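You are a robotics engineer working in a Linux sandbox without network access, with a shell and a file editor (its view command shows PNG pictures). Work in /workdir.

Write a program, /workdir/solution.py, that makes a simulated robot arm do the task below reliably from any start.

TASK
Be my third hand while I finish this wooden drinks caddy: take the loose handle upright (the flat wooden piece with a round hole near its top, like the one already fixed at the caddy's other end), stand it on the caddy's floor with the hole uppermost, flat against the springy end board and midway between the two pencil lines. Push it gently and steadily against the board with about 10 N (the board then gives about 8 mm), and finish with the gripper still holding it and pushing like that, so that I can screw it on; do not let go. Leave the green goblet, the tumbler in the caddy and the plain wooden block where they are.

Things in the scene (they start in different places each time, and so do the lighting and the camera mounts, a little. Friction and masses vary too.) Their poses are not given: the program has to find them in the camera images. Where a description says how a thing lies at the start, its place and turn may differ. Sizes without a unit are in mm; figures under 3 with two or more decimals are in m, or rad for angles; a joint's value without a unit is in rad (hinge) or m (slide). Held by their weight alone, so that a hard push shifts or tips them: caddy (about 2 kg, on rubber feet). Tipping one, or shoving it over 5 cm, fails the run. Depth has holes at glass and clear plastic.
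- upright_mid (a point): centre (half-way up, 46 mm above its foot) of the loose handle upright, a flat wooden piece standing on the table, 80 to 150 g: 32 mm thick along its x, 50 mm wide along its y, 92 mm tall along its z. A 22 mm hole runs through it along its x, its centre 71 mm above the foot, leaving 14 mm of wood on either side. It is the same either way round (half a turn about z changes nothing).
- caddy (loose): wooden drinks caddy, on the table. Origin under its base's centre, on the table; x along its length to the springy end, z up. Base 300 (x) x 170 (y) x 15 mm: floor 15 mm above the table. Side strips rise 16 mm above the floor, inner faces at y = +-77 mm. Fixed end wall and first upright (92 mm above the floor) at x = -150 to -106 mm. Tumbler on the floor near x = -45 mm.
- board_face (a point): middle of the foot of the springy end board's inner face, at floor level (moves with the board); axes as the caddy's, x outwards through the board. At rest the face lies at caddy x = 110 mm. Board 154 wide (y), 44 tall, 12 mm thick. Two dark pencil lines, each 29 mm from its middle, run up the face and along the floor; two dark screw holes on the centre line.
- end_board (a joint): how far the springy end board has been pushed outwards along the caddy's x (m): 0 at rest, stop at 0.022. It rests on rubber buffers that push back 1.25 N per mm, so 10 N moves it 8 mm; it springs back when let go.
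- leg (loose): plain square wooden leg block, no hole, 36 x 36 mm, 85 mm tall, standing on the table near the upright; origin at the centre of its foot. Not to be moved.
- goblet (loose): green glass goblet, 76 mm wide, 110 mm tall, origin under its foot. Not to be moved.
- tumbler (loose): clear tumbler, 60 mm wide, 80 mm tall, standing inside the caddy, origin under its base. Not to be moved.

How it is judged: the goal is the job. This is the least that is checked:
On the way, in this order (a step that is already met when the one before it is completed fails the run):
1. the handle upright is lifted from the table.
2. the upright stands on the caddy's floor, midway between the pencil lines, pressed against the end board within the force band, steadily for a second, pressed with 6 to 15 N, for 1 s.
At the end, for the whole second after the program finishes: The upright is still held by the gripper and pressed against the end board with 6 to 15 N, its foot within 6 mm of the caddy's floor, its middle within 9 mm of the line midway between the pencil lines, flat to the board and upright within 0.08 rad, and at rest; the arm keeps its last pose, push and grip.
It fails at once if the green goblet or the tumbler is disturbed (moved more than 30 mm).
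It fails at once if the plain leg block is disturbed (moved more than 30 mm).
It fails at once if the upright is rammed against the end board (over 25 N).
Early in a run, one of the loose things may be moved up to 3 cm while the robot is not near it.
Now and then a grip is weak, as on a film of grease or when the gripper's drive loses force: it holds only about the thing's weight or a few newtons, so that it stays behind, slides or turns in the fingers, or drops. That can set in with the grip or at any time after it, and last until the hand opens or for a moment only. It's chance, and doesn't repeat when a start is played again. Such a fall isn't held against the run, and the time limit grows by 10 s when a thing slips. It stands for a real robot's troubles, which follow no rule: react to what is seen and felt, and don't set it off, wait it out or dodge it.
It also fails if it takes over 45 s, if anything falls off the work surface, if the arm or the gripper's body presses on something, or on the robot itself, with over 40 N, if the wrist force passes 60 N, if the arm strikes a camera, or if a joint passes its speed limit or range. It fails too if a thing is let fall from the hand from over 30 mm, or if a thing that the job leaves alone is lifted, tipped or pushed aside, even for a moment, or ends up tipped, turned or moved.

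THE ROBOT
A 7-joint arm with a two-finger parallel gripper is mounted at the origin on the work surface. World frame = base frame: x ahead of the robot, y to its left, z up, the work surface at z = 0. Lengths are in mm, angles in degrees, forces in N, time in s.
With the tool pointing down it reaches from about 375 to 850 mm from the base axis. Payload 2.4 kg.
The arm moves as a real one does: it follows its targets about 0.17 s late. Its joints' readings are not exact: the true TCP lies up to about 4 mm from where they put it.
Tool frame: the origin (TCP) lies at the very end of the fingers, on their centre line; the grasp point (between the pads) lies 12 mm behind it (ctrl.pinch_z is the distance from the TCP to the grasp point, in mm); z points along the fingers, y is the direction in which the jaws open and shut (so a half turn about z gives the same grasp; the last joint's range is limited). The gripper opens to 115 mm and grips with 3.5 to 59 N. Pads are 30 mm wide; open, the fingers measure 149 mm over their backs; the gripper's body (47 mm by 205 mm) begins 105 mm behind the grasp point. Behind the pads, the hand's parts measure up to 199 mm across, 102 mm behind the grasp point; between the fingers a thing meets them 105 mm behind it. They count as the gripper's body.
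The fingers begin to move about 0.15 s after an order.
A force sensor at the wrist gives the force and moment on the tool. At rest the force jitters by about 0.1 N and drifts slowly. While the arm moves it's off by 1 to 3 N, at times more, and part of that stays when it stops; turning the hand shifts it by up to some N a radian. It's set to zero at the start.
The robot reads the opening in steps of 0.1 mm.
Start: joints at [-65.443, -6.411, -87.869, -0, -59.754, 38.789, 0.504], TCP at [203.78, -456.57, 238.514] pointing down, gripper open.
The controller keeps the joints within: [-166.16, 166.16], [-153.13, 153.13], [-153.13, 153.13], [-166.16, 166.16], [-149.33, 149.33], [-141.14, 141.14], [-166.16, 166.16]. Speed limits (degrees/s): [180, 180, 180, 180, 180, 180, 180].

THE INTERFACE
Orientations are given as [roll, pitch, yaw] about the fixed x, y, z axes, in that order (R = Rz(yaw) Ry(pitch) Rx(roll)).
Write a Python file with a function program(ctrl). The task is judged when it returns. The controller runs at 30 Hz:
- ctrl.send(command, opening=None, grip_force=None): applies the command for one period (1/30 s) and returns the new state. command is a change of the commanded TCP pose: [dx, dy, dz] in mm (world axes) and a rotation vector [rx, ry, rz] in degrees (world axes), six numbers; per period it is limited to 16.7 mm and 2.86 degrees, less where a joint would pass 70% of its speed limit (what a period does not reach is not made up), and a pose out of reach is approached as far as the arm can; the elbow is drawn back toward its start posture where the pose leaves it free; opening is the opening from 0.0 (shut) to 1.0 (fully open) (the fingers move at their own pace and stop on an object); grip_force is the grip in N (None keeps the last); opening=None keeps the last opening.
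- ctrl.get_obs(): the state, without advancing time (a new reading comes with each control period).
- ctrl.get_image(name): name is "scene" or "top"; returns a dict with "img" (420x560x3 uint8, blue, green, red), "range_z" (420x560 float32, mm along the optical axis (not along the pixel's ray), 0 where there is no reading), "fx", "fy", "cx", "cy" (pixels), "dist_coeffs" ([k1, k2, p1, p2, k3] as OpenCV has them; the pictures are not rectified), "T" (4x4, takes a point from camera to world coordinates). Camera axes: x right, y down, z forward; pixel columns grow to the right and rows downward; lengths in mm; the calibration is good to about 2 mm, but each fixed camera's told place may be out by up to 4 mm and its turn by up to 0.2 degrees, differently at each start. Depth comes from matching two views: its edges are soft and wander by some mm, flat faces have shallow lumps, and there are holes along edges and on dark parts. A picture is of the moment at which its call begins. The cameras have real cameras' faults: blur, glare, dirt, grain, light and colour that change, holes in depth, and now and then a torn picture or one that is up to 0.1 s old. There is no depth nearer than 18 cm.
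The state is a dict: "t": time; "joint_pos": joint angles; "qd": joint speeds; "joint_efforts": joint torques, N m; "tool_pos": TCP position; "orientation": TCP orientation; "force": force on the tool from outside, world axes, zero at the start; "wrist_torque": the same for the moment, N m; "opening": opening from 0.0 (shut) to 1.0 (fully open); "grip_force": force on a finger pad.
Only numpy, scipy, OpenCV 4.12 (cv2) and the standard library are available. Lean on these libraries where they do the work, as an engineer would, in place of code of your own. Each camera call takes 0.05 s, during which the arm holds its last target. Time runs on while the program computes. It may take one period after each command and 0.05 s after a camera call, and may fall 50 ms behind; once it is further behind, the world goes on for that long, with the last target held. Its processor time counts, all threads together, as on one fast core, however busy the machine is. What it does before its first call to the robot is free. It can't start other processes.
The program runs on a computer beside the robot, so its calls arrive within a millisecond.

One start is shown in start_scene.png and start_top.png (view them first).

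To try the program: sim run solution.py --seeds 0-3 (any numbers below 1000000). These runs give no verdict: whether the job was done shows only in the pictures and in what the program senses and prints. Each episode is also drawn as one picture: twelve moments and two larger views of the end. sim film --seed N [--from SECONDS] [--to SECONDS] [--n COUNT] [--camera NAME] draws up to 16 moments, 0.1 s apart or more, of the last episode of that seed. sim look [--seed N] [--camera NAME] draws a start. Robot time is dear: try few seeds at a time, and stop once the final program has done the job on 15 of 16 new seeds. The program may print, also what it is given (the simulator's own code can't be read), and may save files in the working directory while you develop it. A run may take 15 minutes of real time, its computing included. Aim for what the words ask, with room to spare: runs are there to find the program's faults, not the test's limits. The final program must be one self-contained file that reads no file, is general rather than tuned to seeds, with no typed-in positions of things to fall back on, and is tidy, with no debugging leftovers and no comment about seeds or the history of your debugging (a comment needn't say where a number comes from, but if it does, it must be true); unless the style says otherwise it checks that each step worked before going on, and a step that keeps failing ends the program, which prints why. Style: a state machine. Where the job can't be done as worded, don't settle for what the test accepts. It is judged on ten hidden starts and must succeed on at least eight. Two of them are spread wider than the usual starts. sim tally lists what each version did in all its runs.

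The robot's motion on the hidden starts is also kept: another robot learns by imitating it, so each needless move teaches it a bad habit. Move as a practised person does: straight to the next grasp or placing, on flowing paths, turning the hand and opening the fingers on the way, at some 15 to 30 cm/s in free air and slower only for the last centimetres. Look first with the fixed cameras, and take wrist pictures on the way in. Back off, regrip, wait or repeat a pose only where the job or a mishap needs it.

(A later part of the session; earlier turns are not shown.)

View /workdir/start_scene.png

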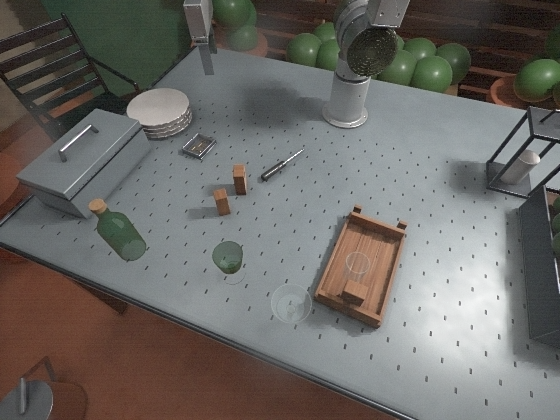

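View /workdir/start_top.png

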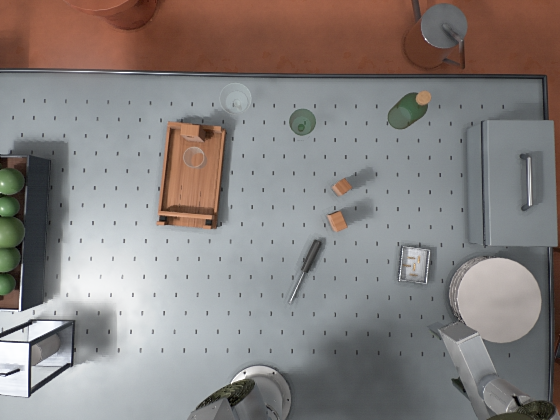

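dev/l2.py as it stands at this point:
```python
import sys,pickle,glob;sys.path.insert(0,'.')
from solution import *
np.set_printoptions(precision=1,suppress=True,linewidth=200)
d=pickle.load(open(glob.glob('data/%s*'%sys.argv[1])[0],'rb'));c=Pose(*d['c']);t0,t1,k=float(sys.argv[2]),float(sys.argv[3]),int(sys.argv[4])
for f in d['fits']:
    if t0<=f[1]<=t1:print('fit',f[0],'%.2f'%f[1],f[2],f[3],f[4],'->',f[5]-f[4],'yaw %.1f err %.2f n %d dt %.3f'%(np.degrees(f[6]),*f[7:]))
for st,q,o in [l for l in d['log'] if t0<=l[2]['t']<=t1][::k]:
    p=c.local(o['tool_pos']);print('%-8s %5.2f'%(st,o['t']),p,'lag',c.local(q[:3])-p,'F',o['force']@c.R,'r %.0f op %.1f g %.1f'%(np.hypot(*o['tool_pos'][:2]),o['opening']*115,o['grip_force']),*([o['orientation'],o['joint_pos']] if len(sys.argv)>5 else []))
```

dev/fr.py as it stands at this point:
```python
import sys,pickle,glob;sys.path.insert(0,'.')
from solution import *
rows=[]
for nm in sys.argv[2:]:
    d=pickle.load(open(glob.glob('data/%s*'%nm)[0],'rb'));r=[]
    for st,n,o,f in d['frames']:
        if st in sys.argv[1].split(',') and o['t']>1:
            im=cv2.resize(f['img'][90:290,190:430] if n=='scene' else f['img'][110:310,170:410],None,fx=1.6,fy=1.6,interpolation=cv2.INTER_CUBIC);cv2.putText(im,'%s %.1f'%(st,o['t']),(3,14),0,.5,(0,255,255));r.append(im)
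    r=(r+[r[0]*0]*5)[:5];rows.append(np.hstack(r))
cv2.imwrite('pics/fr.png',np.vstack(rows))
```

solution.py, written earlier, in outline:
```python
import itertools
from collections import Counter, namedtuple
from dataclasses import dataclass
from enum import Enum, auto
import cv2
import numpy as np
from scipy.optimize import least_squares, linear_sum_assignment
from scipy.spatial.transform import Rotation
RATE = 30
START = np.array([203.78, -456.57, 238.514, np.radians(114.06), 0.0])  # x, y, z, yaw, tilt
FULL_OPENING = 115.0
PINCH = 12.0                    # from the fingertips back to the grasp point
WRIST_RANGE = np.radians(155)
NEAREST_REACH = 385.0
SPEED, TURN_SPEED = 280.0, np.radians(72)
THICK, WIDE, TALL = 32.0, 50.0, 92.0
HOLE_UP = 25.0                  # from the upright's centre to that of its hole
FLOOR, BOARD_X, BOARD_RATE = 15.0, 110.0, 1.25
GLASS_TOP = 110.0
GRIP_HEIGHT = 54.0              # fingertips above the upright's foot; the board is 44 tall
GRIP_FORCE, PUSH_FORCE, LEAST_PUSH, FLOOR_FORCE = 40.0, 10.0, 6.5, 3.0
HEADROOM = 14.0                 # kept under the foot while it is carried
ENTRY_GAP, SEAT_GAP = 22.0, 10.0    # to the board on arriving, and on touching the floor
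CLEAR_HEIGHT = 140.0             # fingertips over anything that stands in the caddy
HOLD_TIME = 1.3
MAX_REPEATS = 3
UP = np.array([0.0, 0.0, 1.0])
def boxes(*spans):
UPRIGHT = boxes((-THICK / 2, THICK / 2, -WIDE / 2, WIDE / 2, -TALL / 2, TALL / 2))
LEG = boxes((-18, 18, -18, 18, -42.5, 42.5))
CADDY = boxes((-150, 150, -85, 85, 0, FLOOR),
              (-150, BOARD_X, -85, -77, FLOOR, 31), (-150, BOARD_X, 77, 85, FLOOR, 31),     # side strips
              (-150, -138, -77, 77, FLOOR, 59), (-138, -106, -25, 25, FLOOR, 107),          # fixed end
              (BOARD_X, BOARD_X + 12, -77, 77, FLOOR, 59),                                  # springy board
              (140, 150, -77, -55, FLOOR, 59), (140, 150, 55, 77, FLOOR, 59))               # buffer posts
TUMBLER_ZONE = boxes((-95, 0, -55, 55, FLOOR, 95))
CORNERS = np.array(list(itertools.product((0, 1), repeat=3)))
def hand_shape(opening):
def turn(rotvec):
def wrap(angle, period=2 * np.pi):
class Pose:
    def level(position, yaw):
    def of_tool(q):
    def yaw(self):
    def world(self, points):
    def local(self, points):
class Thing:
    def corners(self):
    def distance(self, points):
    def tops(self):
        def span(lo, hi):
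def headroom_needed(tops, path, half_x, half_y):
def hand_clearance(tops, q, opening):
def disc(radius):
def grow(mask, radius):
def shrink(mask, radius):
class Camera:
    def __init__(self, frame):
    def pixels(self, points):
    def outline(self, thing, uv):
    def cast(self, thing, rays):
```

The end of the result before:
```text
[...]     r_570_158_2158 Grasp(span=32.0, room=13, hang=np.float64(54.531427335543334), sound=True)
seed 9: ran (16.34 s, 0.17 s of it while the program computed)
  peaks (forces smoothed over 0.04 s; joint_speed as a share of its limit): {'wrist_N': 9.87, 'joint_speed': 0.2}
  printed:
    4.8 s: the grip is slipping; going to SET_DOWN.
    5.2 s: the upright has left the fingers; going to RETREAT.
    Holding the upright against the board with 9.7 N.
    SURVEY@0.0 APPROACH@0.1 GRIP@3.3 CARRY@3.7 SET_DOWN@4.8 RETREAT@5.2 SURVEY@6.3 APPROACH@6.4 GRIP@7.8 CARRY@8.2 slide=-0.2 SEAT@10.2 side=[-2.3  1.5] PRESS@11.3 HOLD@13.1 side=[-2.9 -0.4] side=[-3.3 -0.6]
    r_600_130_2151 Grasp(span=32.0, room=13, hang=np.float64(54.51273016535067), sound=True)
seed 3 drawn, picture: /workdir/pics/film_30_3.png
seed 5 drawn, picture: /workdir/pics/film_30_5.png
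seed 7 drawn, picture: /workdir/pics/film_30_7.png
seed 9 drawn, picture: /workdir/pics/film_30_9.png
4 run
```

```bash
cd /workdir; python3 dev/l2.py r_574_149_2176 33.2 38.7 4;  python3 dev/l2.py r_570_158_2158 17.2 19.5 3; python3 dev/l2.py r_574_149_2176 41.8 45 5; python3 dev/l2.py r_574_149_2176 13 24 1000; sim film --seed 5 --from 6 --to 30 --n 16
```

```text
fit SET_DOWN 34.09 U 1 [611.3 -73.2  53.3] -> [-0.4  0.7  2.4] yaw 84.3 err 0.43 n 697 dt 0.011
fit GRIP 35.27 C 1 [574.6 149.8   0. ] -> [-0.3  0.   0. ] yaw 169.1 err 0.69 n 1054 dt 0.020
fit SET_DOWN 36.49 U 1 [610.  -72.4  83.7] -> [-1.3  0.3 -6.2] yaw 84.6 err 0.49 n 748 dt 0.012
fit GRIP 38.17 C 1 [574.3 149.8   0. ] -> [ 0.5 -0.1  0. ] yaw 169.1 err 0.66 n 1057 dt 0.020
GRIP     33.23 [-78.4 211.9  54.9] lag [ 0.2 -0.1 -0.9] F [ 0.1  1.5 -0.5] r 616 op 58.0 g 0.0
GRIP     33.36 [-78.7 211.8  54.8] lag [ 0.5 -0.  -0.8] F [ 0.2  1.3 -0.7] r 616 op 46.5 g 0.0
GRIP     33.49 [-78.5 211.9  54.6] lag [ 0.3 -0.1 -0.6] F [ 0.3  1.4 -0.5] r 616 op 31.8 g 40.1
CARRY    33.62 [-78.5 211.9  54.6] lag [ 0.3 -0.1  1. ] F [0.6 1.4 1.5] r 616 op 31.8 g 40.0
SET_DOWN 33.76 [-78.6 211.9  54.5] lag [ 0.4 -0.1  8.1] F [0.3 1.3 0.6] r 616 op 31.8 g 14.5
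SET_DOWN 33.89 [-76.5 212.   54.9] lag [-1.7 -0.2  9.3] F [ 1.   1.7 -2.3] r 614 op 31.8 g 14.4
SET_DOWN 34.02 [-77.2 212.   59.9] lag [-1.  -0.2  4.4] F [0.5 1.6 0.2] r 615 op 31.8 g 14.4
SET_DOWN 34.21 [-77.8 211.9  62.9] lag [-0.4 -0.1  1.3] F [ 0.6  1.2 -1.5] r 615 op 31.8 g 14.4
SET_DOWN 34.34 [-78.  211.9  63.5] lag [-0.2 -0.1  0.5] F [ 0.6  1.  -1.3] r 615 op 31.8 g 14.4
SET_DOWN 34.48 [-78.2 211.9  63.8] lag [-0.  -0.1 -2. ] F [ 0.5  1.3 -1.7] r 616 op 31.8 g 14.4
SET_DOWN 34.61 [-78.1 211.9  63.7] lag [-0.1 -0.1 -5.8] F [ 0.6  1.3 -1.6] r 616 op 31.8 g 14.4
SET_DOWN 34.74 [-78.8 211.9  63.6] lag [ 0.6 -0.  -8.5] F [ 1.2  1.5 -1.3] r 616 op 31.8 g 14.4
SET_DOWN 34.88 [-79.7 211.8  59.7] lag [ 1.5  0.  -5.1] F [ 0.3  1.3 -1.2] r 617 op 31.8 g 14.4
REGRIP   35.01 [-77.9 211.9  55.9] lag [-0.3 -0.1 -1.3] F [ 0.7  1.3 -2. ] r 615 op 31.8 g 14.4
REGRIP   35.14 [-78.8 211.9  55.8] lag [ 0.7 -0.  -1.2] F [ 0.6  1.4 -0.2] r 616 op 41.3 g 0.0
GRIP     35.27 [-78.4 211.9  55.2] lag [ 0.2 -0.1 -0.6] F [ 0.7  1.4 -0.7] r 616 op 55.7 g 0.0
GRIP     35.46 [-78.2 211.9  54.8] lag [ 0.  -0.1 -0.2] F [ 0.7  1.4 -0.5] r 616 op 53.8 g 0.0
GRIP     35.59 [-78.1 211.9  54.7] lag [-0.  -0.1 -0.1] F [ 0.7  1.2 -0.4] r 616 op 38.6 g 0.0
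CARRY    35.73 [-78.1 211.9  54.6] lag [-0.  -0.1  0.1] F [ 0.6  1.4 -0.2] r 616 op 31.7 g 40.0
CARRY    35.86 [-78.2 211.9  54.6] lag [-0.  -0.1  4.9] F [ 0.7  1.3 -0.9] r 616 op 31.7 g 40.0
CARRY    35.99 [-78.  211.9  54.7] lag [-0.2 -0.1 18.1] F [-0.3  1.4 -2.1] r 615 op 31.7 g 40.0
SET_DOWN 36.12 [-74.1 212.2  64.1] lag [-3.6 -0.7 24.5] F [ 1.2  0.9 -3.6] r 612 op 31.9 g 7.4
SET_DOWN 36.26 [-79.5 211.7  84.6] lag [ 2.3 -0.6  8.7] F [ 0.2  1.2 -0.1] r 617 op 31.6 g 40.0
SET_DOWN 36.39 [-78.9 211.2  92.8] lag [ 1.7 -0.   0.6] F [ 0.1  1.4 -0.5] r 616 op 31.6 g 40.0
SET_DOWN 36.58 [-76.7 211.3  92.5] lag [-0.4 -0.2  0.8] F [ 0.5  1.7 -1.5] r 614 op 31.6 g 40.0
SET_DOWN 36.71 [-76.8 211.3  92.5] lag [-0.4 -0.1 -5.4] F [ 0.5  1.7 -1.9] r 614 op 31.6 g 40.0
SET_DOWN 36.84 [-77.4 211.3  92.5] lag [  0.2  -0.1 -18.1] F [ 1.8  1.7 -0.5] r 615 op 31.6 g 40.0
SET_DOWN 36.98 [-79.3 211.   81.9] lag [  2.1   0.1 -12.3] F [ 0.1  0.8 -1.6] r 617 op 31.6 g 40.0
SET_DOWN 37.11 [-75.4 211.3  71.1] lag [-1.8 -0.2 -4.8] F [ 1.2  1.3 -2.4] r 613 op 31.6 g 40.0
SET_DOWN 37.24 [-78.  211.2  68.3] lag [ 0.8 -0.  -6.8] F [ 1.   1.4 -0.3] r 615 op 31.6 g 40.0
SET_DOWN 37.38 [-77.3 211.2  63. ] lag [ 0.1 -0.1 -5.7] F [ 0.8  1.3 -1.4] r 615 op 31.6 g 40.0
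REGRIP   37.51 [-77.2 211.2  60.1] lag [ 0.1 -0.  -2.3] F [1.9 1.6 9.7] r 615 op 31.6 g 40.0
REGRIP   37.64 [-77.8 211.2  59.9] lag [ 0.6 -0.   0.3] F [2.2 2.  1.3] r 615 op 32.0 g 0.0
REGRIP   37.77 [-77.2 211.3  58.1] lag [ 0.  -0.1  2. ] F [ 1.7  1.7 -0.8] r 615 op 45.0 g 0.0
REGRIP   37.91 [-77.3 211.2  58.1] lag [0.2 0.  1.7] F [ 0.4  1.4 -0.7] r 615 op 56.7 g 0.0
REGRIP   38.04 [-78.5 211.1  59.2] lag [ 1.3  0.2 -4. ] F [-0.1  0.8  0.4] r 616 op 57.9 g 0.0
GRIP     38.17 [-76.7 211.3  57.5] lag [-0.5 -0.1 -3.5] F [ 1.7  1.1 -0.5] r 614 op 58.0 g 0.0
GRIP     38.36 [-76.8 211.3  55.1] lag [-0.4 -0.1 -1.1] F [ 0.4  1.4 -0.8] r 614 op 53.8 g 0.0
GRIP     38.49 [-77.1 211.3  54.6] lag [-0.  -0.1 -0.6] F [ 0.4  1.8 -0.5] r 615 op 38.6 g 0.0
CARRY    38.62 [-77.2 211.2  54.5] lag [ 0.  -0.  -0.3] F [0.9 1.6 0.7] r 615 op 31.7 g 40.0
fit SET_DOWN 18.08 U 1 [591.2 -72.7  58. ] -> [-0.5  0.3 -0.1] yaw 23.4 err 0.33 n 384 dt 0.011
fit GRIP 19.30 C 1 [570.3 158.1   0. ] -> [-0.1 -0.   0. ] yaw 165.4 err 0.78 n 993 dt 0.022
GRIP     17.22 [-78.5 217.9  54.9] lag [ 0.4  0.1 -0.9] F [-0.3 -0.  -0.1] r 596 op 56.6 g 0.0
GRIP     17.32 [-78.7 217.9  54.8] lag [ 0.5  0.1 -0.8] F [-0.1  0.1 -0.3] r 596 op 46.5 g 0.0
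GRIP     17.42 [-78.6 217.9  54.5] lag [ 0.4  0.1 -0.5] F [ 0.1  0.1 -0.5] r 596 op 34.5 g 0.0
CARRY    17.52 [-78.6 217.9  54.5] lag [ 0.5  0.1 -0.3] F [ 0.3 -0.4  0.2] r 596 op 31.7 g 40.0
CARRY    17.62 [-78.6 217.9  54.5] lag [0.5 0.1 2.6] F [ 0.3 -0.7  0.8] r 596 op 31.7 g 40.0
SET_DOWN 17.72 [-78.7 217.9  54.4] lag [0.5 0.1 9.7] F [ 0.2 -0.4  0.2] r 596 op 31.8 g 9.7
SET_DOWN 17.82 [-76.9 218.2  54.7] lag [-1.2 -0.2 13.2] F [-0.7 -0.2 -2.8] r 594 op 31.8 g 9.2
SET_DOWN 17.92 [-75.  218.4  59.8] lag [-3.1 -0.4  8.1] F [ 0.7 -1.  -1.5] r 592 op 31.8 g 9.2
SET_DOWN 18.02 [-78.9 218.   65.4] lag [0.7 0.  2.4] F [-0.7 -0.2  0.3] r 596 op 31.8 g 9.2
SET_DOWN 18.17 [-77.5 218.1  66.5] lag [-0.6 -0.1  1.4] F [ 0.4 -0.3 -1.3] r 595 op 31.8 g 9.2
SET_DOWN 18.27 [-77.8 218.1  67. ] lag [-0.4 -0.1 -0.3] F [ 0.   0.1 -1. ] r 595 op 31.8 g 9.2
SET_DOWN 18.37 [-77.9 218.1  67.1] lag [-0.2 -0.1 -2.7] F [ 0.2  0.  -1.1] r 595 op 31.8 g 9.2
SET_DOWN 18.47 [-77.8 218.1  67. ] lag [-0.3 -0.1 -4.6] F [ 0.3 -0.1 -1.2] r 595 op 31.8 g 9.2
SET_DOWN 18.57 [-78.1 218.   67. ] lag [-0.  -0.1 -7.5] F [ 0.6 -0.  -1.3] r 595 op 31.8 g 9.2
SET_DOWN 18.67 [-80.1 217.8  66.2] lag [ 2.   0.2 -9.5] F [-0.5 -0.2 -0.8] r 597 op 31.8 g 9.2
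SET_DOWN 18.77 [-79.6 217.8  61.8] lag [ 1.5  0.2 -6.9] F [-0.5 -0.  -1.3] r 597 op 31.8 g 9.2
SET_DOWN 18.87 [-77.8 218.1  57.2] lag [-0.4 -0.1 -2.8] F [-0.4 -0.5 -1. ] r 595 op 31.8 g 9.2
REGRIP   18.97 [-78.  218.1  55.5] lag [-0.2 -0.1 -1. ] F [-0.1  0.5 -1.4] r 595 op 31.8 g 9.2
REGRIP   19.07 [-78.3 218.   55.1] lag [ 0.1 -0.  -0.6] F [ 0.1  0.2 -0.8] r 595 op 32.3 g 0.0
REGRIP   19.17 [-78.6 218.   55.1] lag [ 0.4  0.  -0.7] F [-0.2  0.1 -0.8] r 596 op 41.4 g 0.0
REGRIP   19.27 [-78.4 218.   54.9] lag [ 0.3 -0.  -0.4] F [ 0.1  0.1 -0.5] r 596 op 53.3 g 0.0
GRIP     19.42 [-78.4 218.   54.6] lag [ 0.2 -0.  -0.2] F [-0.1 -0.  -0.7] r 596 op 57.8 g 0.0
fit HOLD 43.59 U 1 [475.9 171.2  61.1] -> [-0.8 -1.1  0. ] yaw 169.0 err 0.54 n 362 dt 0.008
fit HOLD 43.64 U 1 [475.6 171.3  61.1] -> [ 1.  -0.7  0. ] yaw 169.0 err 0.49 n 377 dt 0.008
SEAT     41.83 [83.7 -0.7 69.5] lag [ 0.1  0.  -1. ] F [-0.6  3.1 -0.8] r 520 op 31.7 g 40.0
PRESS    41.99 [83.6 -0.8 69.4] lag [ 1.6  0.1 -0.3] F [-0.2  3.6  2.7] r 520 op 31.7 g 40.0
PRESS    42.16 [84.3 -1.2 69.5] lag [ 4.8  0.6 -0. ] F [-1.4  3.5  1.2] r 519 op 31.7 g 40.0
PRESS    42.33 [88.  -1.6 69.5] lag [ 5.3  0.9 -0.3] F [-0.8  3.  -0. ] r 516 op 31.7 g 40.0
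PRESS    42.49 [92.6 -1.3 69.4] lag [ 4.9  0.6 -0.8] F [-1.   3.3  0.5] r 512 op 31.7 g 40.0
PRESS    42.66 [95.1 -1.5 69.4] lag [ 6.5  0.9 -1.1] F [-3.8  3.7  1.6] r 510 op 31.7 g 40.0
PRESS    42.83 [97.8 -1.6 69.5] lag [ 6.9  0.9 -1.1] F [-6.9  4.4  1.2] r 508 op 31.7 g 40.0
PRESS    42.99 [99.5 -1.9 69.6] lag [ 6.9  1.2 -1.4] F [-9.3  4.6 -0.5] r 507 op 31.7 g 40.0
PRESS    43.16 [100.3  -2.1  69.6] lag [ 7.   1.5 -2.1] F [-9.6  5.3  0.5] r 506 op 31.7 g 40.0
PRESS    43.33 [100.5  -2.3  69.6] lag [ 7.3  1.6 -2.2] F [-10.3   5.7   2.3] r 506 op 31.7 g 40.0
HOLD     43.49 [100.7  -2.4  69.6] lag [ 7.2  1.7 -2.1] F [-10.6   5.5   2.2] r 506 op 31.7 g 40.0
HOLD     43.76 [101.3  -2.6  69.5] lag [ 6.6  1.9 -2.1] F [-9.1  4.9  3.2] r 505 op 31.7 g 40.0
HOLD     43.92 [101.3  -2.6  69.5] lag [ 6.5  1.9 -2.1] F [-9.1  4.9  3.2] r 505 op 31.7 g 40.0
HOLD     44.09 [101.3  -2.6  69.5] lag [ 6.5  1.9 -2.1] F [-9.5  4.9  3.1] r 505 op 31.7 g 40.0
HOLD     44.26 [101.3  -2.6  69.5] lag [ 6.5  1.9 -2.1] F [-9.5  4.9  3.1] r 505 op 31.7 g 40.0
HOLD     44.42 [101.3  -2.6  69.5] lag [ 6.5  1.9 -2.1] F [-9.5  5.1  3.1] r 505 op 31.7 g 40.0
HOLD     44.59 [101.3  -2.6  69.6] lag [ 6.5  1.9 -2.1] F [-9.4  4.8  3. ] r 505 op 31.7 g 40.0
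HOLD     44.76 [101.3  -2.6  69.5] lag [ 6.5  1.9 -2.1] F [-9.6  4.9  3. ] r 505 op 31.7 g 40.0
END      44.92 [101.3  -2.6  69.5] lag [ 6.5  1.9 -2.1] F [-9.4  4.5  3.1] r 505 op 31.7 g 40.0
fit SURVEY 13.36 C 2 [576.2 151.5   0. ] -> [ 0.  -0.1  0. ] yaw 168.9 err 0.69 n 2010 dt 0.035
fit SURVEY 13.36 U 2 [597.5 -78.8  16. ] -> [ 0.8 -0.4  0.8] yaw -146.3 err 0.42 n 1586 dt 0.020
fit SURVEY 13.36 U 2 [597.5 -78.8  25. ] -> [ 2.  -0.1 -5.2] yaw -177.4 err 0.59 n 1570 dt 0.028
fit SURVEY 15.58 C 2 [576.2 151.4   0. ] -> [0.1 0.3 0. ] yaw 168.9 err 0.65 n 2159 dt 0.036
fit SURVEY 15.58 U 2 [597.3 -79.7  16. ] -> [0.3 0.8 0.4] yaw -94.7 err 0.43 n 3632 dt 0.024
fit SURVEY 15.58 U 2 [597.3 -79.7  25. ] -> [ -0.8   0.5 -13.2] yaw 178.3 err 1.00 n 3251 dt 0.032
fit SURVEY 23.19 C 2 [576.3 151.7   0. ] -> [-0.1 -0.3  0. ] yaw 169.0 err 0.68 n 2037 dt 0.032
fit SURVEY 23.19 U 2 [608.7 -85.3  16. ] -> [1.4 0.4 0.1] yaw 176.3 err 0.46 n 1609 dt 0.024
fit SURVEY 23.19 U 2 [608.7 -85.3  25. ] -> [ 1.8  0.7 -7.6] yaw 177.3 err 0.64 n 1596 dt 0.028
RETREAT  13.01 [-65.2 220.3  82.5] lag [ 1.1 -0.6 35.9] F [-0.1  3.8 -0.3] r 602 op 72.0 g 0.0
picture: /workdir/pics/part_1_5.png
```

View /workdir/pics/part_1_5.png

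```bash
cd /workdir; python3 dev/fr.py SURVEY r_574_149_2176 r_575_53_2156 r_600_130_2151; python3 dev/l2.py r_574_149_2176 9 13 6 1
```

View /workdir/pics/fr.png

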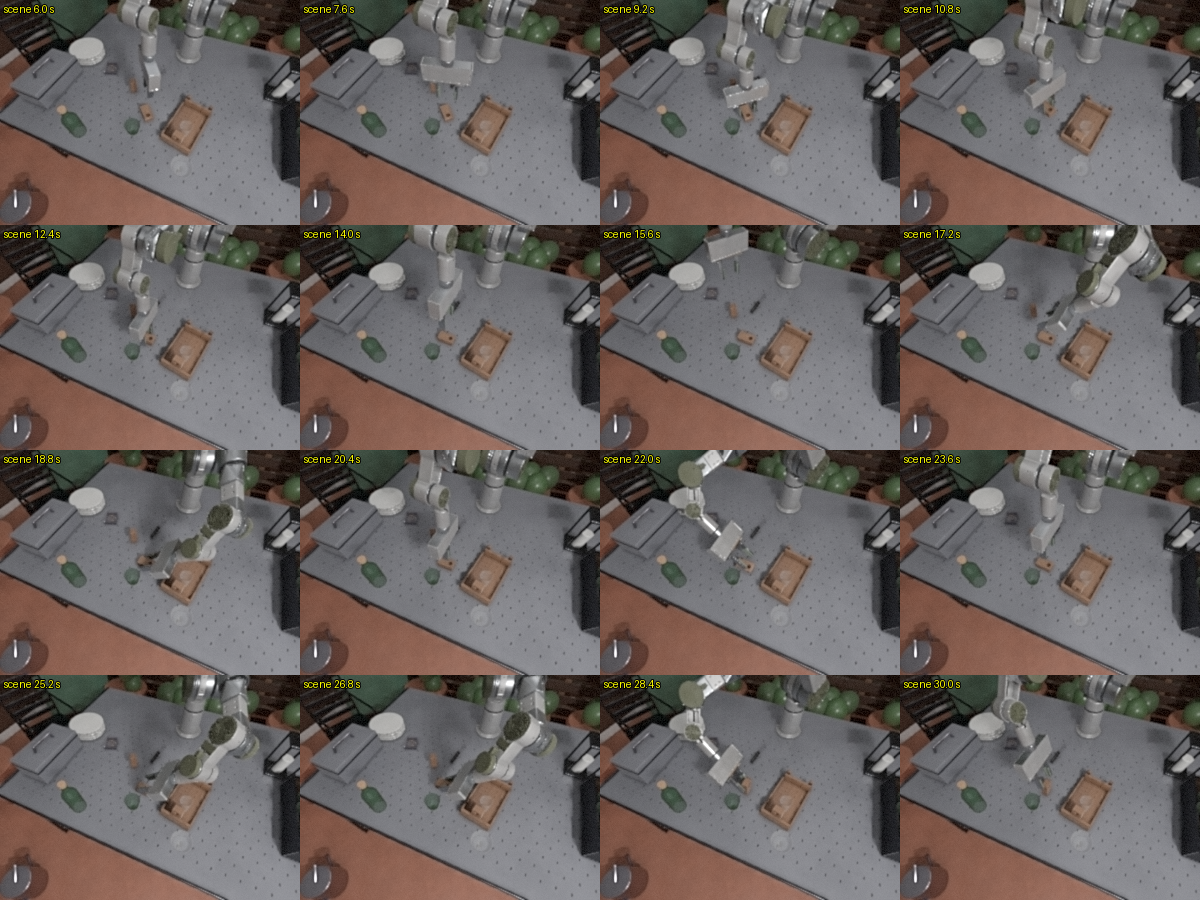

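```text
STAND_UP  9.01 [-64.3 220.4  51.1] lag [  0.1  -0.  -19.3] F [ 0.4  2.8 -0.2] r 601 op 72.0 g 0.0 [ 180.    -0.  -136.8] [ -7.1  15.5 -87.    0.  -46.8  30.7 -50.3]
STAND_UP  9.21 [-63.6 220.5  27.9] lag [ -0.6  -0.1 -10.2] F [ 0.3  2.5 -0.9] r 601 op 72.0 g 0.0 [ 179.9   -0.1 -136.8] [ -7.1  16.9 -88.1   0.  -45.8  29.3 -50.3]
STAND_UP  9.41 [-63.9 220.5  17.4] lag [-0.3 -0.1 -1.6] F [ 0.2  2.7 -0.9] r 601 op 72.0 g 0.0 [ 180.    -0.  -136.8] [ -7.1  17.5 -88.6  -0.  -45.3  28.6 -50.3]
STAND_UP  9.61 [-64.8 220.4  16.6] lag [ 0.6 -0.  -0.8] F [0.2 2.6 0.1] r 602 op 66.1 g 0.0 [-179.9    0.  -136.8] [ -7.1  17.6 -88.6  -0.  -45.2  28.5 -50.3]
STAND_UP  9.81 [-64.6 220.4  16.3] lag [ 0.4 -0.  -0.5] F [0.4 2.5 1. ] r 602 op 49.7 g 40.0 [-180.     0.  -136.8] [ -7.1  17.6 -88.6  -0.  -45.2  28.5 -50.3]
STAND_UP 10.01 [-64.6 220.4  16.3] lag [ 0.4 -0.  13.6] F [0.1 2.8 0.8] r 602 op 49.7 g 40.0 [-180.     0.  -136.8] [ -7.1  17.6 -88.6  -0.  -45.3  28.5 -50.3]
STAND_UP 10.21 [-58.9 220.7  30.6] lag [-5.3 -0.3 28.5] F [ 1.1  2.6 -2.6] r 596 op 49.7 g 40.0 [ 179.5   -0.4 -136.8] [ -7.1  16.6 -88.    0.  -46.3  29.7 -50.4]
STAND_UP 10.41 [-66.9 219.5  61.7] lag [2.7 0.8 3.3] F [ 0.2  2.4 -0.2] r 604 op 49.7 g 40.0 [-179.7    0.3 -134.8] [ -7.1  14.8 -86.6   0.1 -47.2  30.9 -52.3]
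STAND_UP 10.61 [-65.8 216.2  66.4] lag [ 1.6  3.9 -1.4] F [ 0.2  2.2 -1.9] r 603 op 49.7 g 40.0 [-179.9    0.9 -126.4] [ -7.3  14.3 -86.6   0.7 -47.5  31.1 -61. ]
STAND_UP 10.81 [-66.1 216.   67.7] lag [ 2.   3.8 -2.7] F [-1.   2.2 -2.1] r 603 op 49.7 g 40.0 [-179.8    1.8 -113.3] [ -8.1  14.2 -86.6   1.7 -47.5  31.1 -75.1]
STAND_UP 11.01 [-65.3 216.1  68.6] lag [ 1.3  3.6 -3.6] F [-0.6  3.1 -1.5] r 603 op 49.7 g 40.0 [-179.7    2.7 -100.4] [ -8.9  14.3 -86.4   2.8 -47.6  31.4 -88.9]
STAND_UP 11.21 [-66.1 216.2  68.3] lag [  2.1   3.5 -12.3] F [-1.6  3.3 -1.5] r 603 op 49.7 g 40.0 [-179.5    3.2  -93.2] [ -9.3  14.7 -85.9   3.3 -47.6  31.7 -96.7]
STAND_UP 11.41 [-67.2 217.2  55.6] lag [  3.2   2.4 -25. ] F [-2.1  2.9  0. ] r 604 op 49.7 g 40.0 [-179.6    3.4  -91.7] [ -9.5  15.7 -86.2   3.5 -47.1  31.1 -98.5]
STAND_UP 11.61 [-61.6 219.   28.5] lag [-2.5  0.7 -4.4] F [-1.1  2.4 -2.4] r 599 op 49.7 g 40.0 [179.7   3.5 -91.7] [ -9.7  17.3 -87.4   3.5 -46.2  29.9 -98.8]
STAND_UP 11.81 [-65.1 219.7  24.4] lag [ 1.1  0.  -5.1] F [-0.7  3.6 -1.5] r 602 op 49.7 g 40.0 [-179.9    3.4  -91.8] [ -9.7  17.6 -87.6   3.5 -45.8  29.4 -98.9]
STAND_UP 12.01 [-64.1 219.7  18.9] lag [-0.  -0.1 -2.6] F [-0.5  2.2  4. ] r 601 op 49.7 g 40.0 [180.    3.4 -91.8] [ -9.7  17.9 -87.9   3.5 -45.6  29.1 -98.9]
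RETREAT  12.21 [-65.2 219.7  18.8] lag [ 1.1 -0.  -0.2] F [-1.2  3.1  0.6] r 602 op 50.2 g 0.0 [-179.9    3.4  -91.8] [ -9.7  18.  -87.9   3.5 -45.5  29.  -98.9]
RETREAT  12.41 [-65.  219.7  18.3] lag [ 0.9 -0.   0.4] F [-1.3  3.3  0. ] r 602 op 69.5 g 0.0 [-179.9    3.4  -91.8] [ -9.7  18.  -87.9   3.5 -45.5  29.  -98.9]
RETREAT  12.61 [-65.  219.7  18.2] lag [ 0.9 -0.  11.4] F [-1.4  3.  -0.2] r 602 op 71.9 g 0.0 [-179.9    3.4  -91.8] [ -9.7  18.  -87.9   3.5 -45.5  29.  -98.9]
RETREAT  12.81 [-59.1 221.5  32. ] lag [-5.  -1.8 38.7] F [-0.9  3.5 -2.4] r 596 op 72.0 g 0.0 [179.4   3.1 -92.1] [ -9.6  16.9 -87.5   3.1 -46.5  30.1 -98.2]
```

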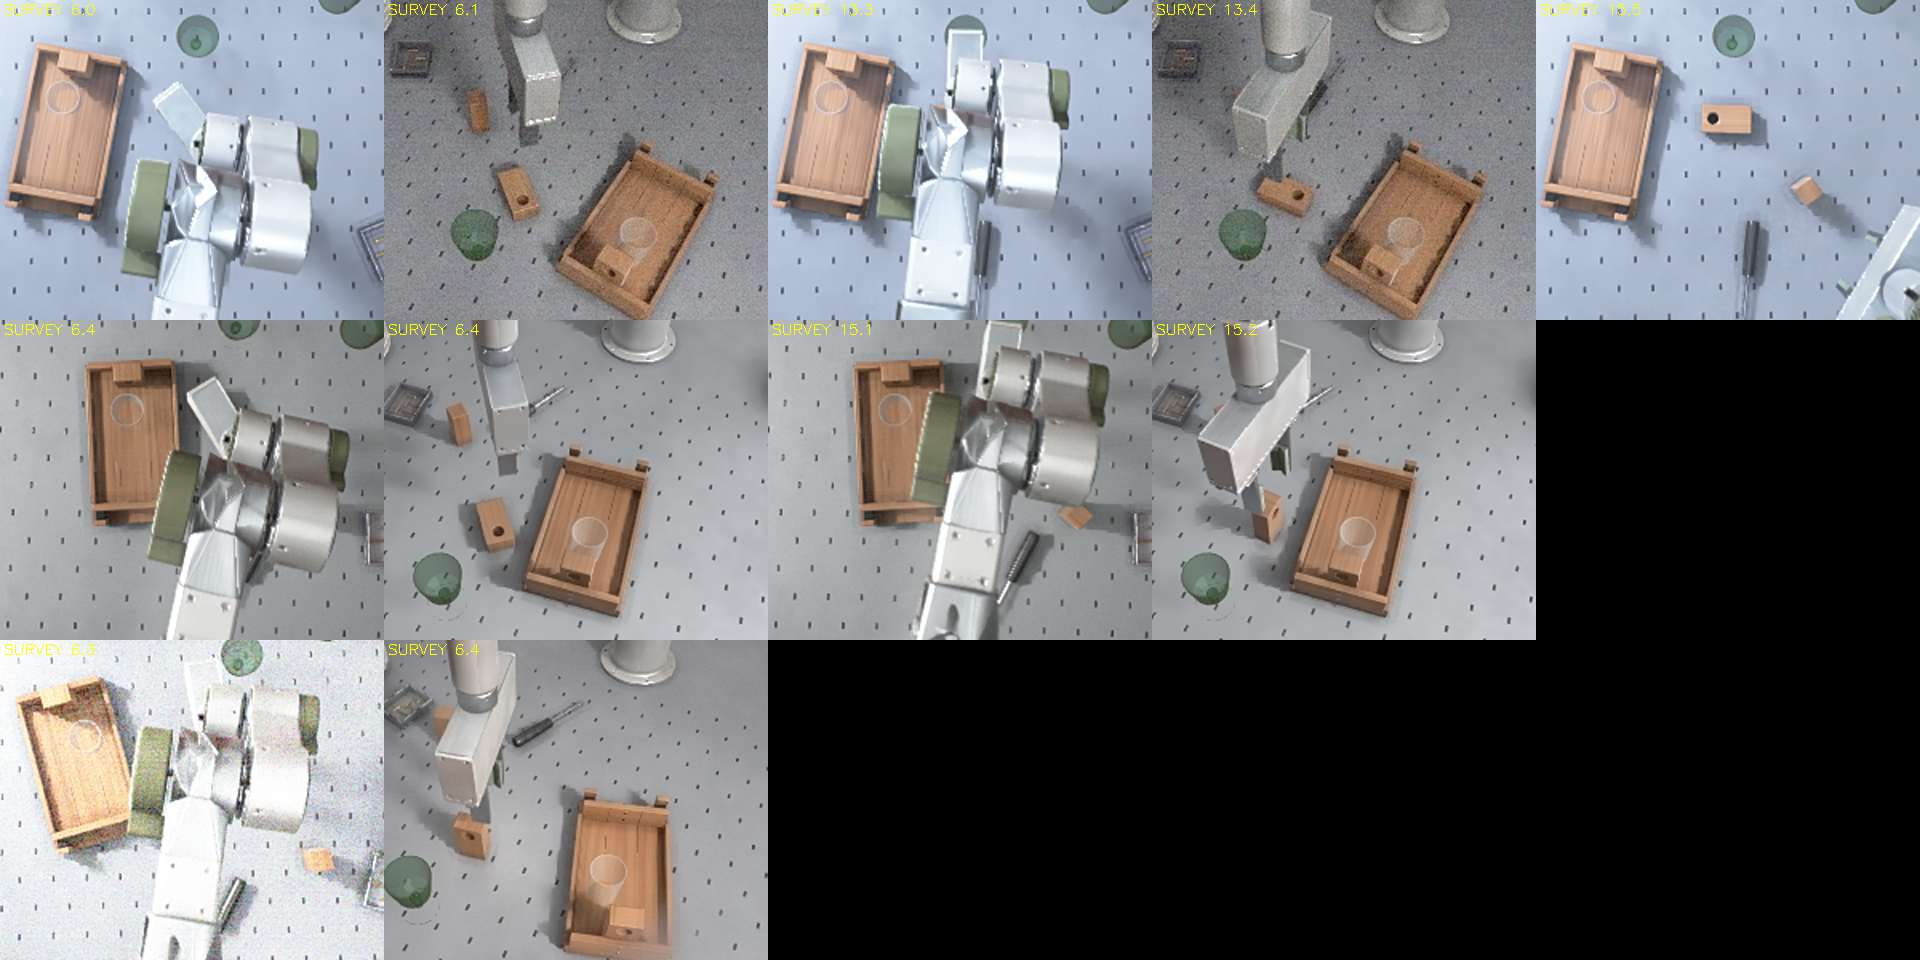

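```bash
cd /workdir; python3 dev/l2.py r_574_149_2176 18.2 20.2 4 | cut -c1-16,70-; cat > dev/l4.py <<'E'
import sys,pickle,glob,os;sys.path.insert(0,'.')
from solution import *
np.set_printoptions(precision=1,suppress=True,linewidth=250)
for fn in sorted(glob.glob('data/r_*'),key=os.path.getmtime)[-int(sys.argv[1]):]:
    d=pickle.load(open(fn,'rb'));L=d['log']
    u=[f for f in d['fits'] if f[0]=='SURVEY' and f[1]<.3 and f[2]=='U'][-2:];u0=(u[0][5]+u[1][5])/2
    g=[L[i-1][2]['tool_pos'][2] for i in range(1,len(L)) if L[i-1][0]=='GRIP' and L[i][0]=='CARRY']
    tg=[o['t'] for s,q,o in L if s=='GRIP'][0]
    print(fn[5:-4],'above %.1f'%(d['floor']-15-g[-1]),[('%s %.1f'%(f[2],f[1]),(f[5]-u0)[:2].round().tolist(),round(float(f[7]),2)) for f in d['fits'] if f[0]=='APPROACH' and f[1]<tg],'C',[(f[5]-f[4])[:2].round().tolist() for f in d['fits'] if f[2]=='C' and f[1]>1][:2])
E
python3 dev/l4.py 20
cp solution.py dev/g.py; cat >> dev/g.py <<'E'

import pickle,time
def program(ctrl):
    d={'obs':ctrl.get_obs(),'top':[ctrl.get_image('top')],'scene':[ctrl.get_image('scene')]}
    pickle.dump(d,open('/workdir/data/l_%d.pkl'%time.time_ns(),'wb'))
E
sim run dev/g.py --seeds 100-131 | tail -1
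cat > dev/t6.py <<'E'
exec(open('dev/t3.py').read().split('for s in')[0])
import glob,solution
_f=solution.fit;E=[]
def f(*a,**k):
    r=_f(*a,**k);E.append(r.error);return r
solution.fit=f;tiles=[]
for i,fn in enumerate(sorted(glob.glob('data/l_*'))):
    d=pickle.load(open(fn,'rb'));j=Job(C(d));E.clear();st=j.survey()
    if st!=State.APPROACH:print(i,'FAIL',np.round(E,2));continue
    q=j.aim();j.arm.q=q;j.plan_carry();P=j.arm.q+np.cumsum(j.arm.queue,0);g=j.grasp
    print(i,np.round(E[:-2],2).tolist(),j.upright.pose.p[:2],'leg d %.0f'%np.linalg.norm(j.leg.pose.p-j.upright.pose.p),'cy %.0f r %.0f'%(np.degrees(j.caddy.pose.yaw)%360,np.linalg.norm(j.place_xy(-8))),g.span,g.room,'clr %.0f'%hand_clearance(j.obstacles(),q,g.opening),'carry %.1f h %.0f rmin %.0f'%(j.arm.remaining,P[:,2].max()-54,np.hypot(*P[:,:2].T).min()))
    im=d['top'][0]['img'].copy();cam=j.cameras['top']
    for p in cam.pixels(j.clutter).astype(int):im[np.clip(p[1],0,419),np.clip(p[0],0,559)]=(255,0,0)
    for t,c in((j.upright,(0,255,0)),(j.leg,(0,0,255)),(j.caddy,(0,255,255))):
        for b in t.corners():cv2.polylines(im,[cv2.convexHull(cam.pixels(b).astype(np.int32))],True,c,1)
    cv2.polylines(im,[cam.pixels(P[:,:3]-UP*54).astype(np.int32)],False,(255,0,255),1)
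    tiles.append(im[70:320,130:450])
tiles+=[tiles[0]*0]*(-len(tiles)%6);cv2.imwrite('pics/tiles.png',np.vstack([np.hstack(tiles[i:i+6]) for i in range(0,len(tiles),6)]))
E
OMP_NUM_THREADS=1 python3 dev/t6.py
```

View /workdir/pics/tiles.png

```text
STAND_UP 18.21 [ 0.3] r 604 op 72.0 g 0.0
STAND_UP 18.34 [.2  0.1] r 604 op 72.0 g 0.0
STAND_UP 18.48 [-0.7] r 603 op 72.0 g 0.0
STAND_UP 18.61 [-0.2] r 603 op 72.0 g 0.0
STAND_UP 18.74 [-0.1] r 604 op 72.0 g 0.0
STAND_UP 18.88 [ 0.2] r 604 op 62.5 g 0.0
STAND_UP 19.01 [2] r 604 op 49.7 g 40.0
STAND_UP 19.14 [1] r 604 op 49.7 g 40.0
STAND_UP 19.27 [-0.5] r 603 op 49.8 g 4.3
STAND_UP 19.41 [-1. ] r 602 op 49.8 g 3.9
STAND_UP 19.54 [ 0.1] r 605 op 33.8 g 0.0
STAND_UP 19.68 [6] r 604 op 4.6 g 0.0
STAND_UP 19.81 [-0.3] r 603 op 0.5 g 0.0
STAND_UP 19.94 [-0.7] r 601 op 0.5 g 0.0
STAND_UP 20.07 [5] r 601 op 0.5 g 0.0
r_575_53_1771 above -0.3 [('U 1.3', [-0.0, -0.0], 0.52), ('U 2.0', [21.0, -8.0], 0.58)] C [[-2.0, -1.0], [-0.0, 0.0]]
r_588_96_1771 above -0.4 [('U 1.4', [15.0, 9.0], 0.5), ('U 2.2', [15.0, 9.0], 0.51)] C [[-2.0, -1.0], [-0.0, -0.0]]
r_500_194_1772 above 0.0 [('U 1.1', [0.0, 0.0], 0.59), ('U 1.9', [1.0, 1.0], 0.55)] C [[-4.0, -2.0], [1.0, -0.0]]
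r_530_150_1787 above -15.0 [('U 0.8', [-0.0, 0.0], 0.57), ('U 1.5', [0.0, 1.0], 0.56)] C [[0.0, -2.0], [-0.0, 0.0]]
r_557_163_1886 above -0.1 [('U 0.8', [-0.0, 0.0], 0.57), ('U 1.5', [0.0, 1.0], 0.56)] C [[0.0, -2.0], [-0.0, 0.0]]
r_509_237_1887 above 0.3 [('U 0.9', [-1.0, -0.0], 0.55), ('U 1.6', [-0.0, -1.0], 0.58)] C [[-4.0, 0.0], [-0.0, -0.0]]
r_574_149_1887 above 0.1 [('U 1.2', [1.0, 0.0], 0.52), ('U 1.9', [0.0, 0.0], 0.52)] C [[-1.0, -2.0], [0.0, 0.0]]
r_490_180_1895 above -0.0 [('U 1.8', [1.0, -0.0], 0.51), ('U 2.5', [1.0, -1.0], 0.41)] C [[-2.0, -0.0], [0.0, -0.0]]
r_570_158_1900 above 0.2 [('U 1.1', [-0.0, -0.0], 0.51), ('U 1.9', [0.0, 0.0], 0.53)] C [[1.0, -1.0], [0.0, -0.0]]
r_533_108_1902 above -0.4 [('U 1.4', [15.0, 3.0], 0.53), ('U 2.1', [15.0, 3.0], 0.54)] C [[-1.0, -1.0], [0.0, -0.0]]
r_599_130_1902 above -0.4 [('U 1.5', [18.0, 9.0], 0.5), ('U 2.2', [19.0, 9.0], 0.49)] C [[-1.0, -1.0], [-0.0, 0.0]]
r_599_69_1915 above 0.7 [('U 0.9', [-1.0, -1.0], 0.55), ('U 1.6', [0.0, 0.0], 0.53)] C [[-2.0, -0.0], [2.0, 1.0]]
r_576_151_2056 above -69.5 [('U 1.2', [1.0, 0.0], 0.53), ('U 1.9', [-0.0, -0.0], 0.59)] C [[-1.0, -2.0], [0.0, -0.0]]
r_577_54_2057 above -69.6 [('U 1.3', [-1.0, -0.0], 0.58), ('U 2.0', [22.0, -8.0], 0.57)] C [[-2.0, -1.0], [-0.0, 0.0]]
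r_509_237_2061 above 0.3 [('U 0.9', [-1.0, -0.0], 0.55), ('U 1.6', [-0.0, -1.0], 0.58)] C [[-4.0, 0.0], [-0.0, 0.0]]
r_588_96_2063 above 0.2 [('U 1.4', [15.0, 10.0], 0.51), ('U 2.2', [15.0, 9.0], 0.53)] C [[-2.0, -1.0], [-0.0, -0.0]]
r_600_130_2151 above -0.2 [('U 1.5', [18.0, 8.0], 0.48), ('U 2.2', [18.0, 9.0], 0.49)] C [[-1.0, -1.0], [1.0, 1.0]]
r_575_53_2156 above -0.2 [('U 1.3', [-1.0, -0.0], 0.58), ('U 2.0', [22.0, -8.0], 0.57)] C [[-2.0, -1.0], [-0.0, 0.0]]
r_570_158_2158 above 0.0 [('U 1.1', [-0.0, -0.0], 0.51), ('U 1.9', [0.0, 0.0], 0.53)] C [[1.0, -1.0], [-1.0, 0.0]]
r_574_149_2176 above -0.0 [('U 1.2', [0.0, -0.0], 0.54), ('U 1.9', [-0.0, 0.0], 0.56)] C [[-1.0, -2.0], [2.0, 2.0]]
32 run
0 [0.69, 1.15, 0.69, 0.76, 1.28] [ 617.3 -155.2] leg d 213 cy 156 r 460 32.0 13 clr 20 carry 2.4 h 113 rmin 485
1 [0.61, 1.2, 0.65, 0.67, 1.19] [ 610.9 -359.7] leg d 172 cy 185 r 599 32.0 13 clr 100 carry 2.8 h 77 rmin 619
2 [0.77, 1.37, 0.66, 0.6, 1.14] [ 383.5 -371.7] leg d 257 cy 170 r 435 32.0 13 clr 41 carry 3.0 h 49 rmin 416
3 [0.84, 1.23, 0.73, 0.81, 1.28] [ 385.9 -345.7] leg d 267 cy 199 r 498 32.0 13 clr 65 carry 3.0 h 77 rmin 467
4 [0.59, 1.3, 0.76, 1.0, 1.47] [ 571.9 -120.8] leg d 97 cy 161 r 466 32.0 13 clr 30 carry 2.2 h 49 rmin 478
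5 [0.99, 1.19, 0.71, 0.83, 1.25] [ 497.4 -195.9] leg d 162 cy 181 r 538 32.0 13 clr 37 carry 2.5 h 49 rmin 533
6 [0.63, 1.19, 0.71, 0.6, 1.18] [ 588.8 -304. ] leg d 134 cy 192 r 447 32.0 13 clr 78 carry 2.9 h 49 rmin 472
7 [0.52, 1.13, 0.6, 0.72, 1.13] [ 678.2 -213. ] leg d 203 cy 178 r 458 32.0 13 clr 32 carry 2.5 h 49 rmin 487
8 [0.67, 1.17, 0.52, 0.71, 1.31] [ 594.7 -128.2] leg d 196 cy 180 r 594 32.0 13 clr 100 carry 2.3 h 49 rmin 589
9 [0.85, 1.26, 0.92, 0.89, 1.33] [ 489.1 -329.9] leg d 142 cy 172 r 579 32.0 13 clr 77 carry 2.6 h 49 rmin 585
10 [0.76, 1.2, 0.92, 0.88, 1.33] [ 643.  -313.8] leg d 227 cy 171 r 558 32.0 13 clr 27 carry 2.6 h 49 rmin 585
11 [0.64, 1.2, 0.7, 0.88, 1.27] [ 608.9 -323.7] leg d 132 cy 188 r 524 32.0 13 clr 76 carry 2.8 h 49 rmin 548
12 [0.63, 1.17, 0.68, 0.82, 1.18] [ 373.3 -271.4] leg d 249 cy 191 r 458 32.0 13 clr 100 carry 2.8 h 49 rmin 461
13 [0.8, 1.29, 0.77, 0.81, 1.19] [ 427.9 -156.5] leg d 219 cy 186 r 450 32.0 13 clr 47 carry 1.9 h 77 rmin 455
14 [0.68, 1.18, 0.67, 0.68, 1.18] [ 578.7 -155.1] leg d 77 cy 155 r 532 32.0 13 clr 18 carry 2.5 h 49 rmin 504
15 [0.96, 1.2, 0.63, 0.64, 1.2] [ 587.7 -344.7] leg d 147 cy 197 r 571 32.0 13 clr 91 carry 3.0 h 49 rmin 598
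16 [0.92, 1.31, 0.72, 0.67, 1.27] [ 669.  -132.9] leg d 271 cy 173 r 585 32.0 13 clr 27 carry 1.8 h 49 rmin 614
17 [0.91, 1.23, 0.61, 0.65, 1.19] [ 481.7 -237. ] leg d 144 cy 165 r 476 32.0 13 clr 82 carry 2.6 h 49 rmin 466
18 [0.74, 1.12, 0.55, 0.65, 1.2] [ 388.2 -265.4] leg d 286 cy 203 r 550 32.0 13 clr 100 carry 2.8 h 77 rmin 465
19 [0.81, 1.3, 0.85, 0.79, 1.26] [ 553.7 -234.2] leg d 88 cy 162 r 555 32.0 13 clr 20 carry 2.1 h 49 rmin 571
20 [0.71, 1.2, 0.57, 0.65, 1.16] [ 645.9 -263.2] leg d 154 cy 188 r 588 32.0 13 clr 46 carry 2.6 h 49 rmin 611
21 [0.66, 1.18, 0.58, 0.66, 1.25] [ 632.  -302.9] leg d 205 cy 184 r 446 32.0 13 clr 73 carry 2.9 h 49 rmin 474
22 [0.74, 1.15, 0.67, 0.7, 1.22] [ 418.6 -215.1] leg d 193 cy 165 r 551 32.0 13 clr 61 carry 2.3 h 49 rmin 471
23 [0.63, 1.19, 0.59, 0.62, 1.21] [ 419.8 -139.4] leg d 239 cy 164 r 479 32.0 13 clr 26 carry 2.2 h 49 rmin 442
24 [0.85, 1.3, 0.93, 0.89, 1.26] [ 536.2 -349.8] leg d 123 cy 193 r 503 32.0 13 clr 61 carry 3.3 h 49 rmin 523
25 [0.85, 1.24, 0.64, 0.56, 1.12] [ 582.8 -266.1] leg d 162 cy 164 r 520 32.0 13 clr 100 carry 2.1 h 49 rmin 548
0.0 s: the upright can't be told from the leg; going to SURVEY.
26 FAIL [0.7 1.4 0.9 1.4 1.6]
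27 [0.61, 1.18, 0.7, 0.66, 1.17] [ 554.3 -172.6] leg d 164 cy 201 r 455 32.0 13 clr 73 carry 2.1 h 49 rmin 484
28 [0.81, 1.26, 0.69, 0.74, 1.18] [ 513.7 -208.1] leg d 89 cy 175 r 580 32.0 13 clr 51 carry 2.1 h 49 rmin 554
29 [0.66, 1.09, 0.64, 0.63, 1.23] [ 505.9 -272. ] leg d 121 cy 200 r 463 32.0 13 clr 73 carry 2.6 h 49 rmin 493
30 [0.74, 1.27, 0.91, 0.96, 1.4] [ 514.9 -330.3] leg d 71 cy 175 r 470 32.0 9 clr 7 carry 2.3 h 49 rmin 500
31 [0.69, 1.16, 0.6, 0.7, 1.18] [ 632.2 -341.4] leg d 215 cy 162 r 488 32.0 13 clr 100 carry 2.9 h 113 rmin 515
```

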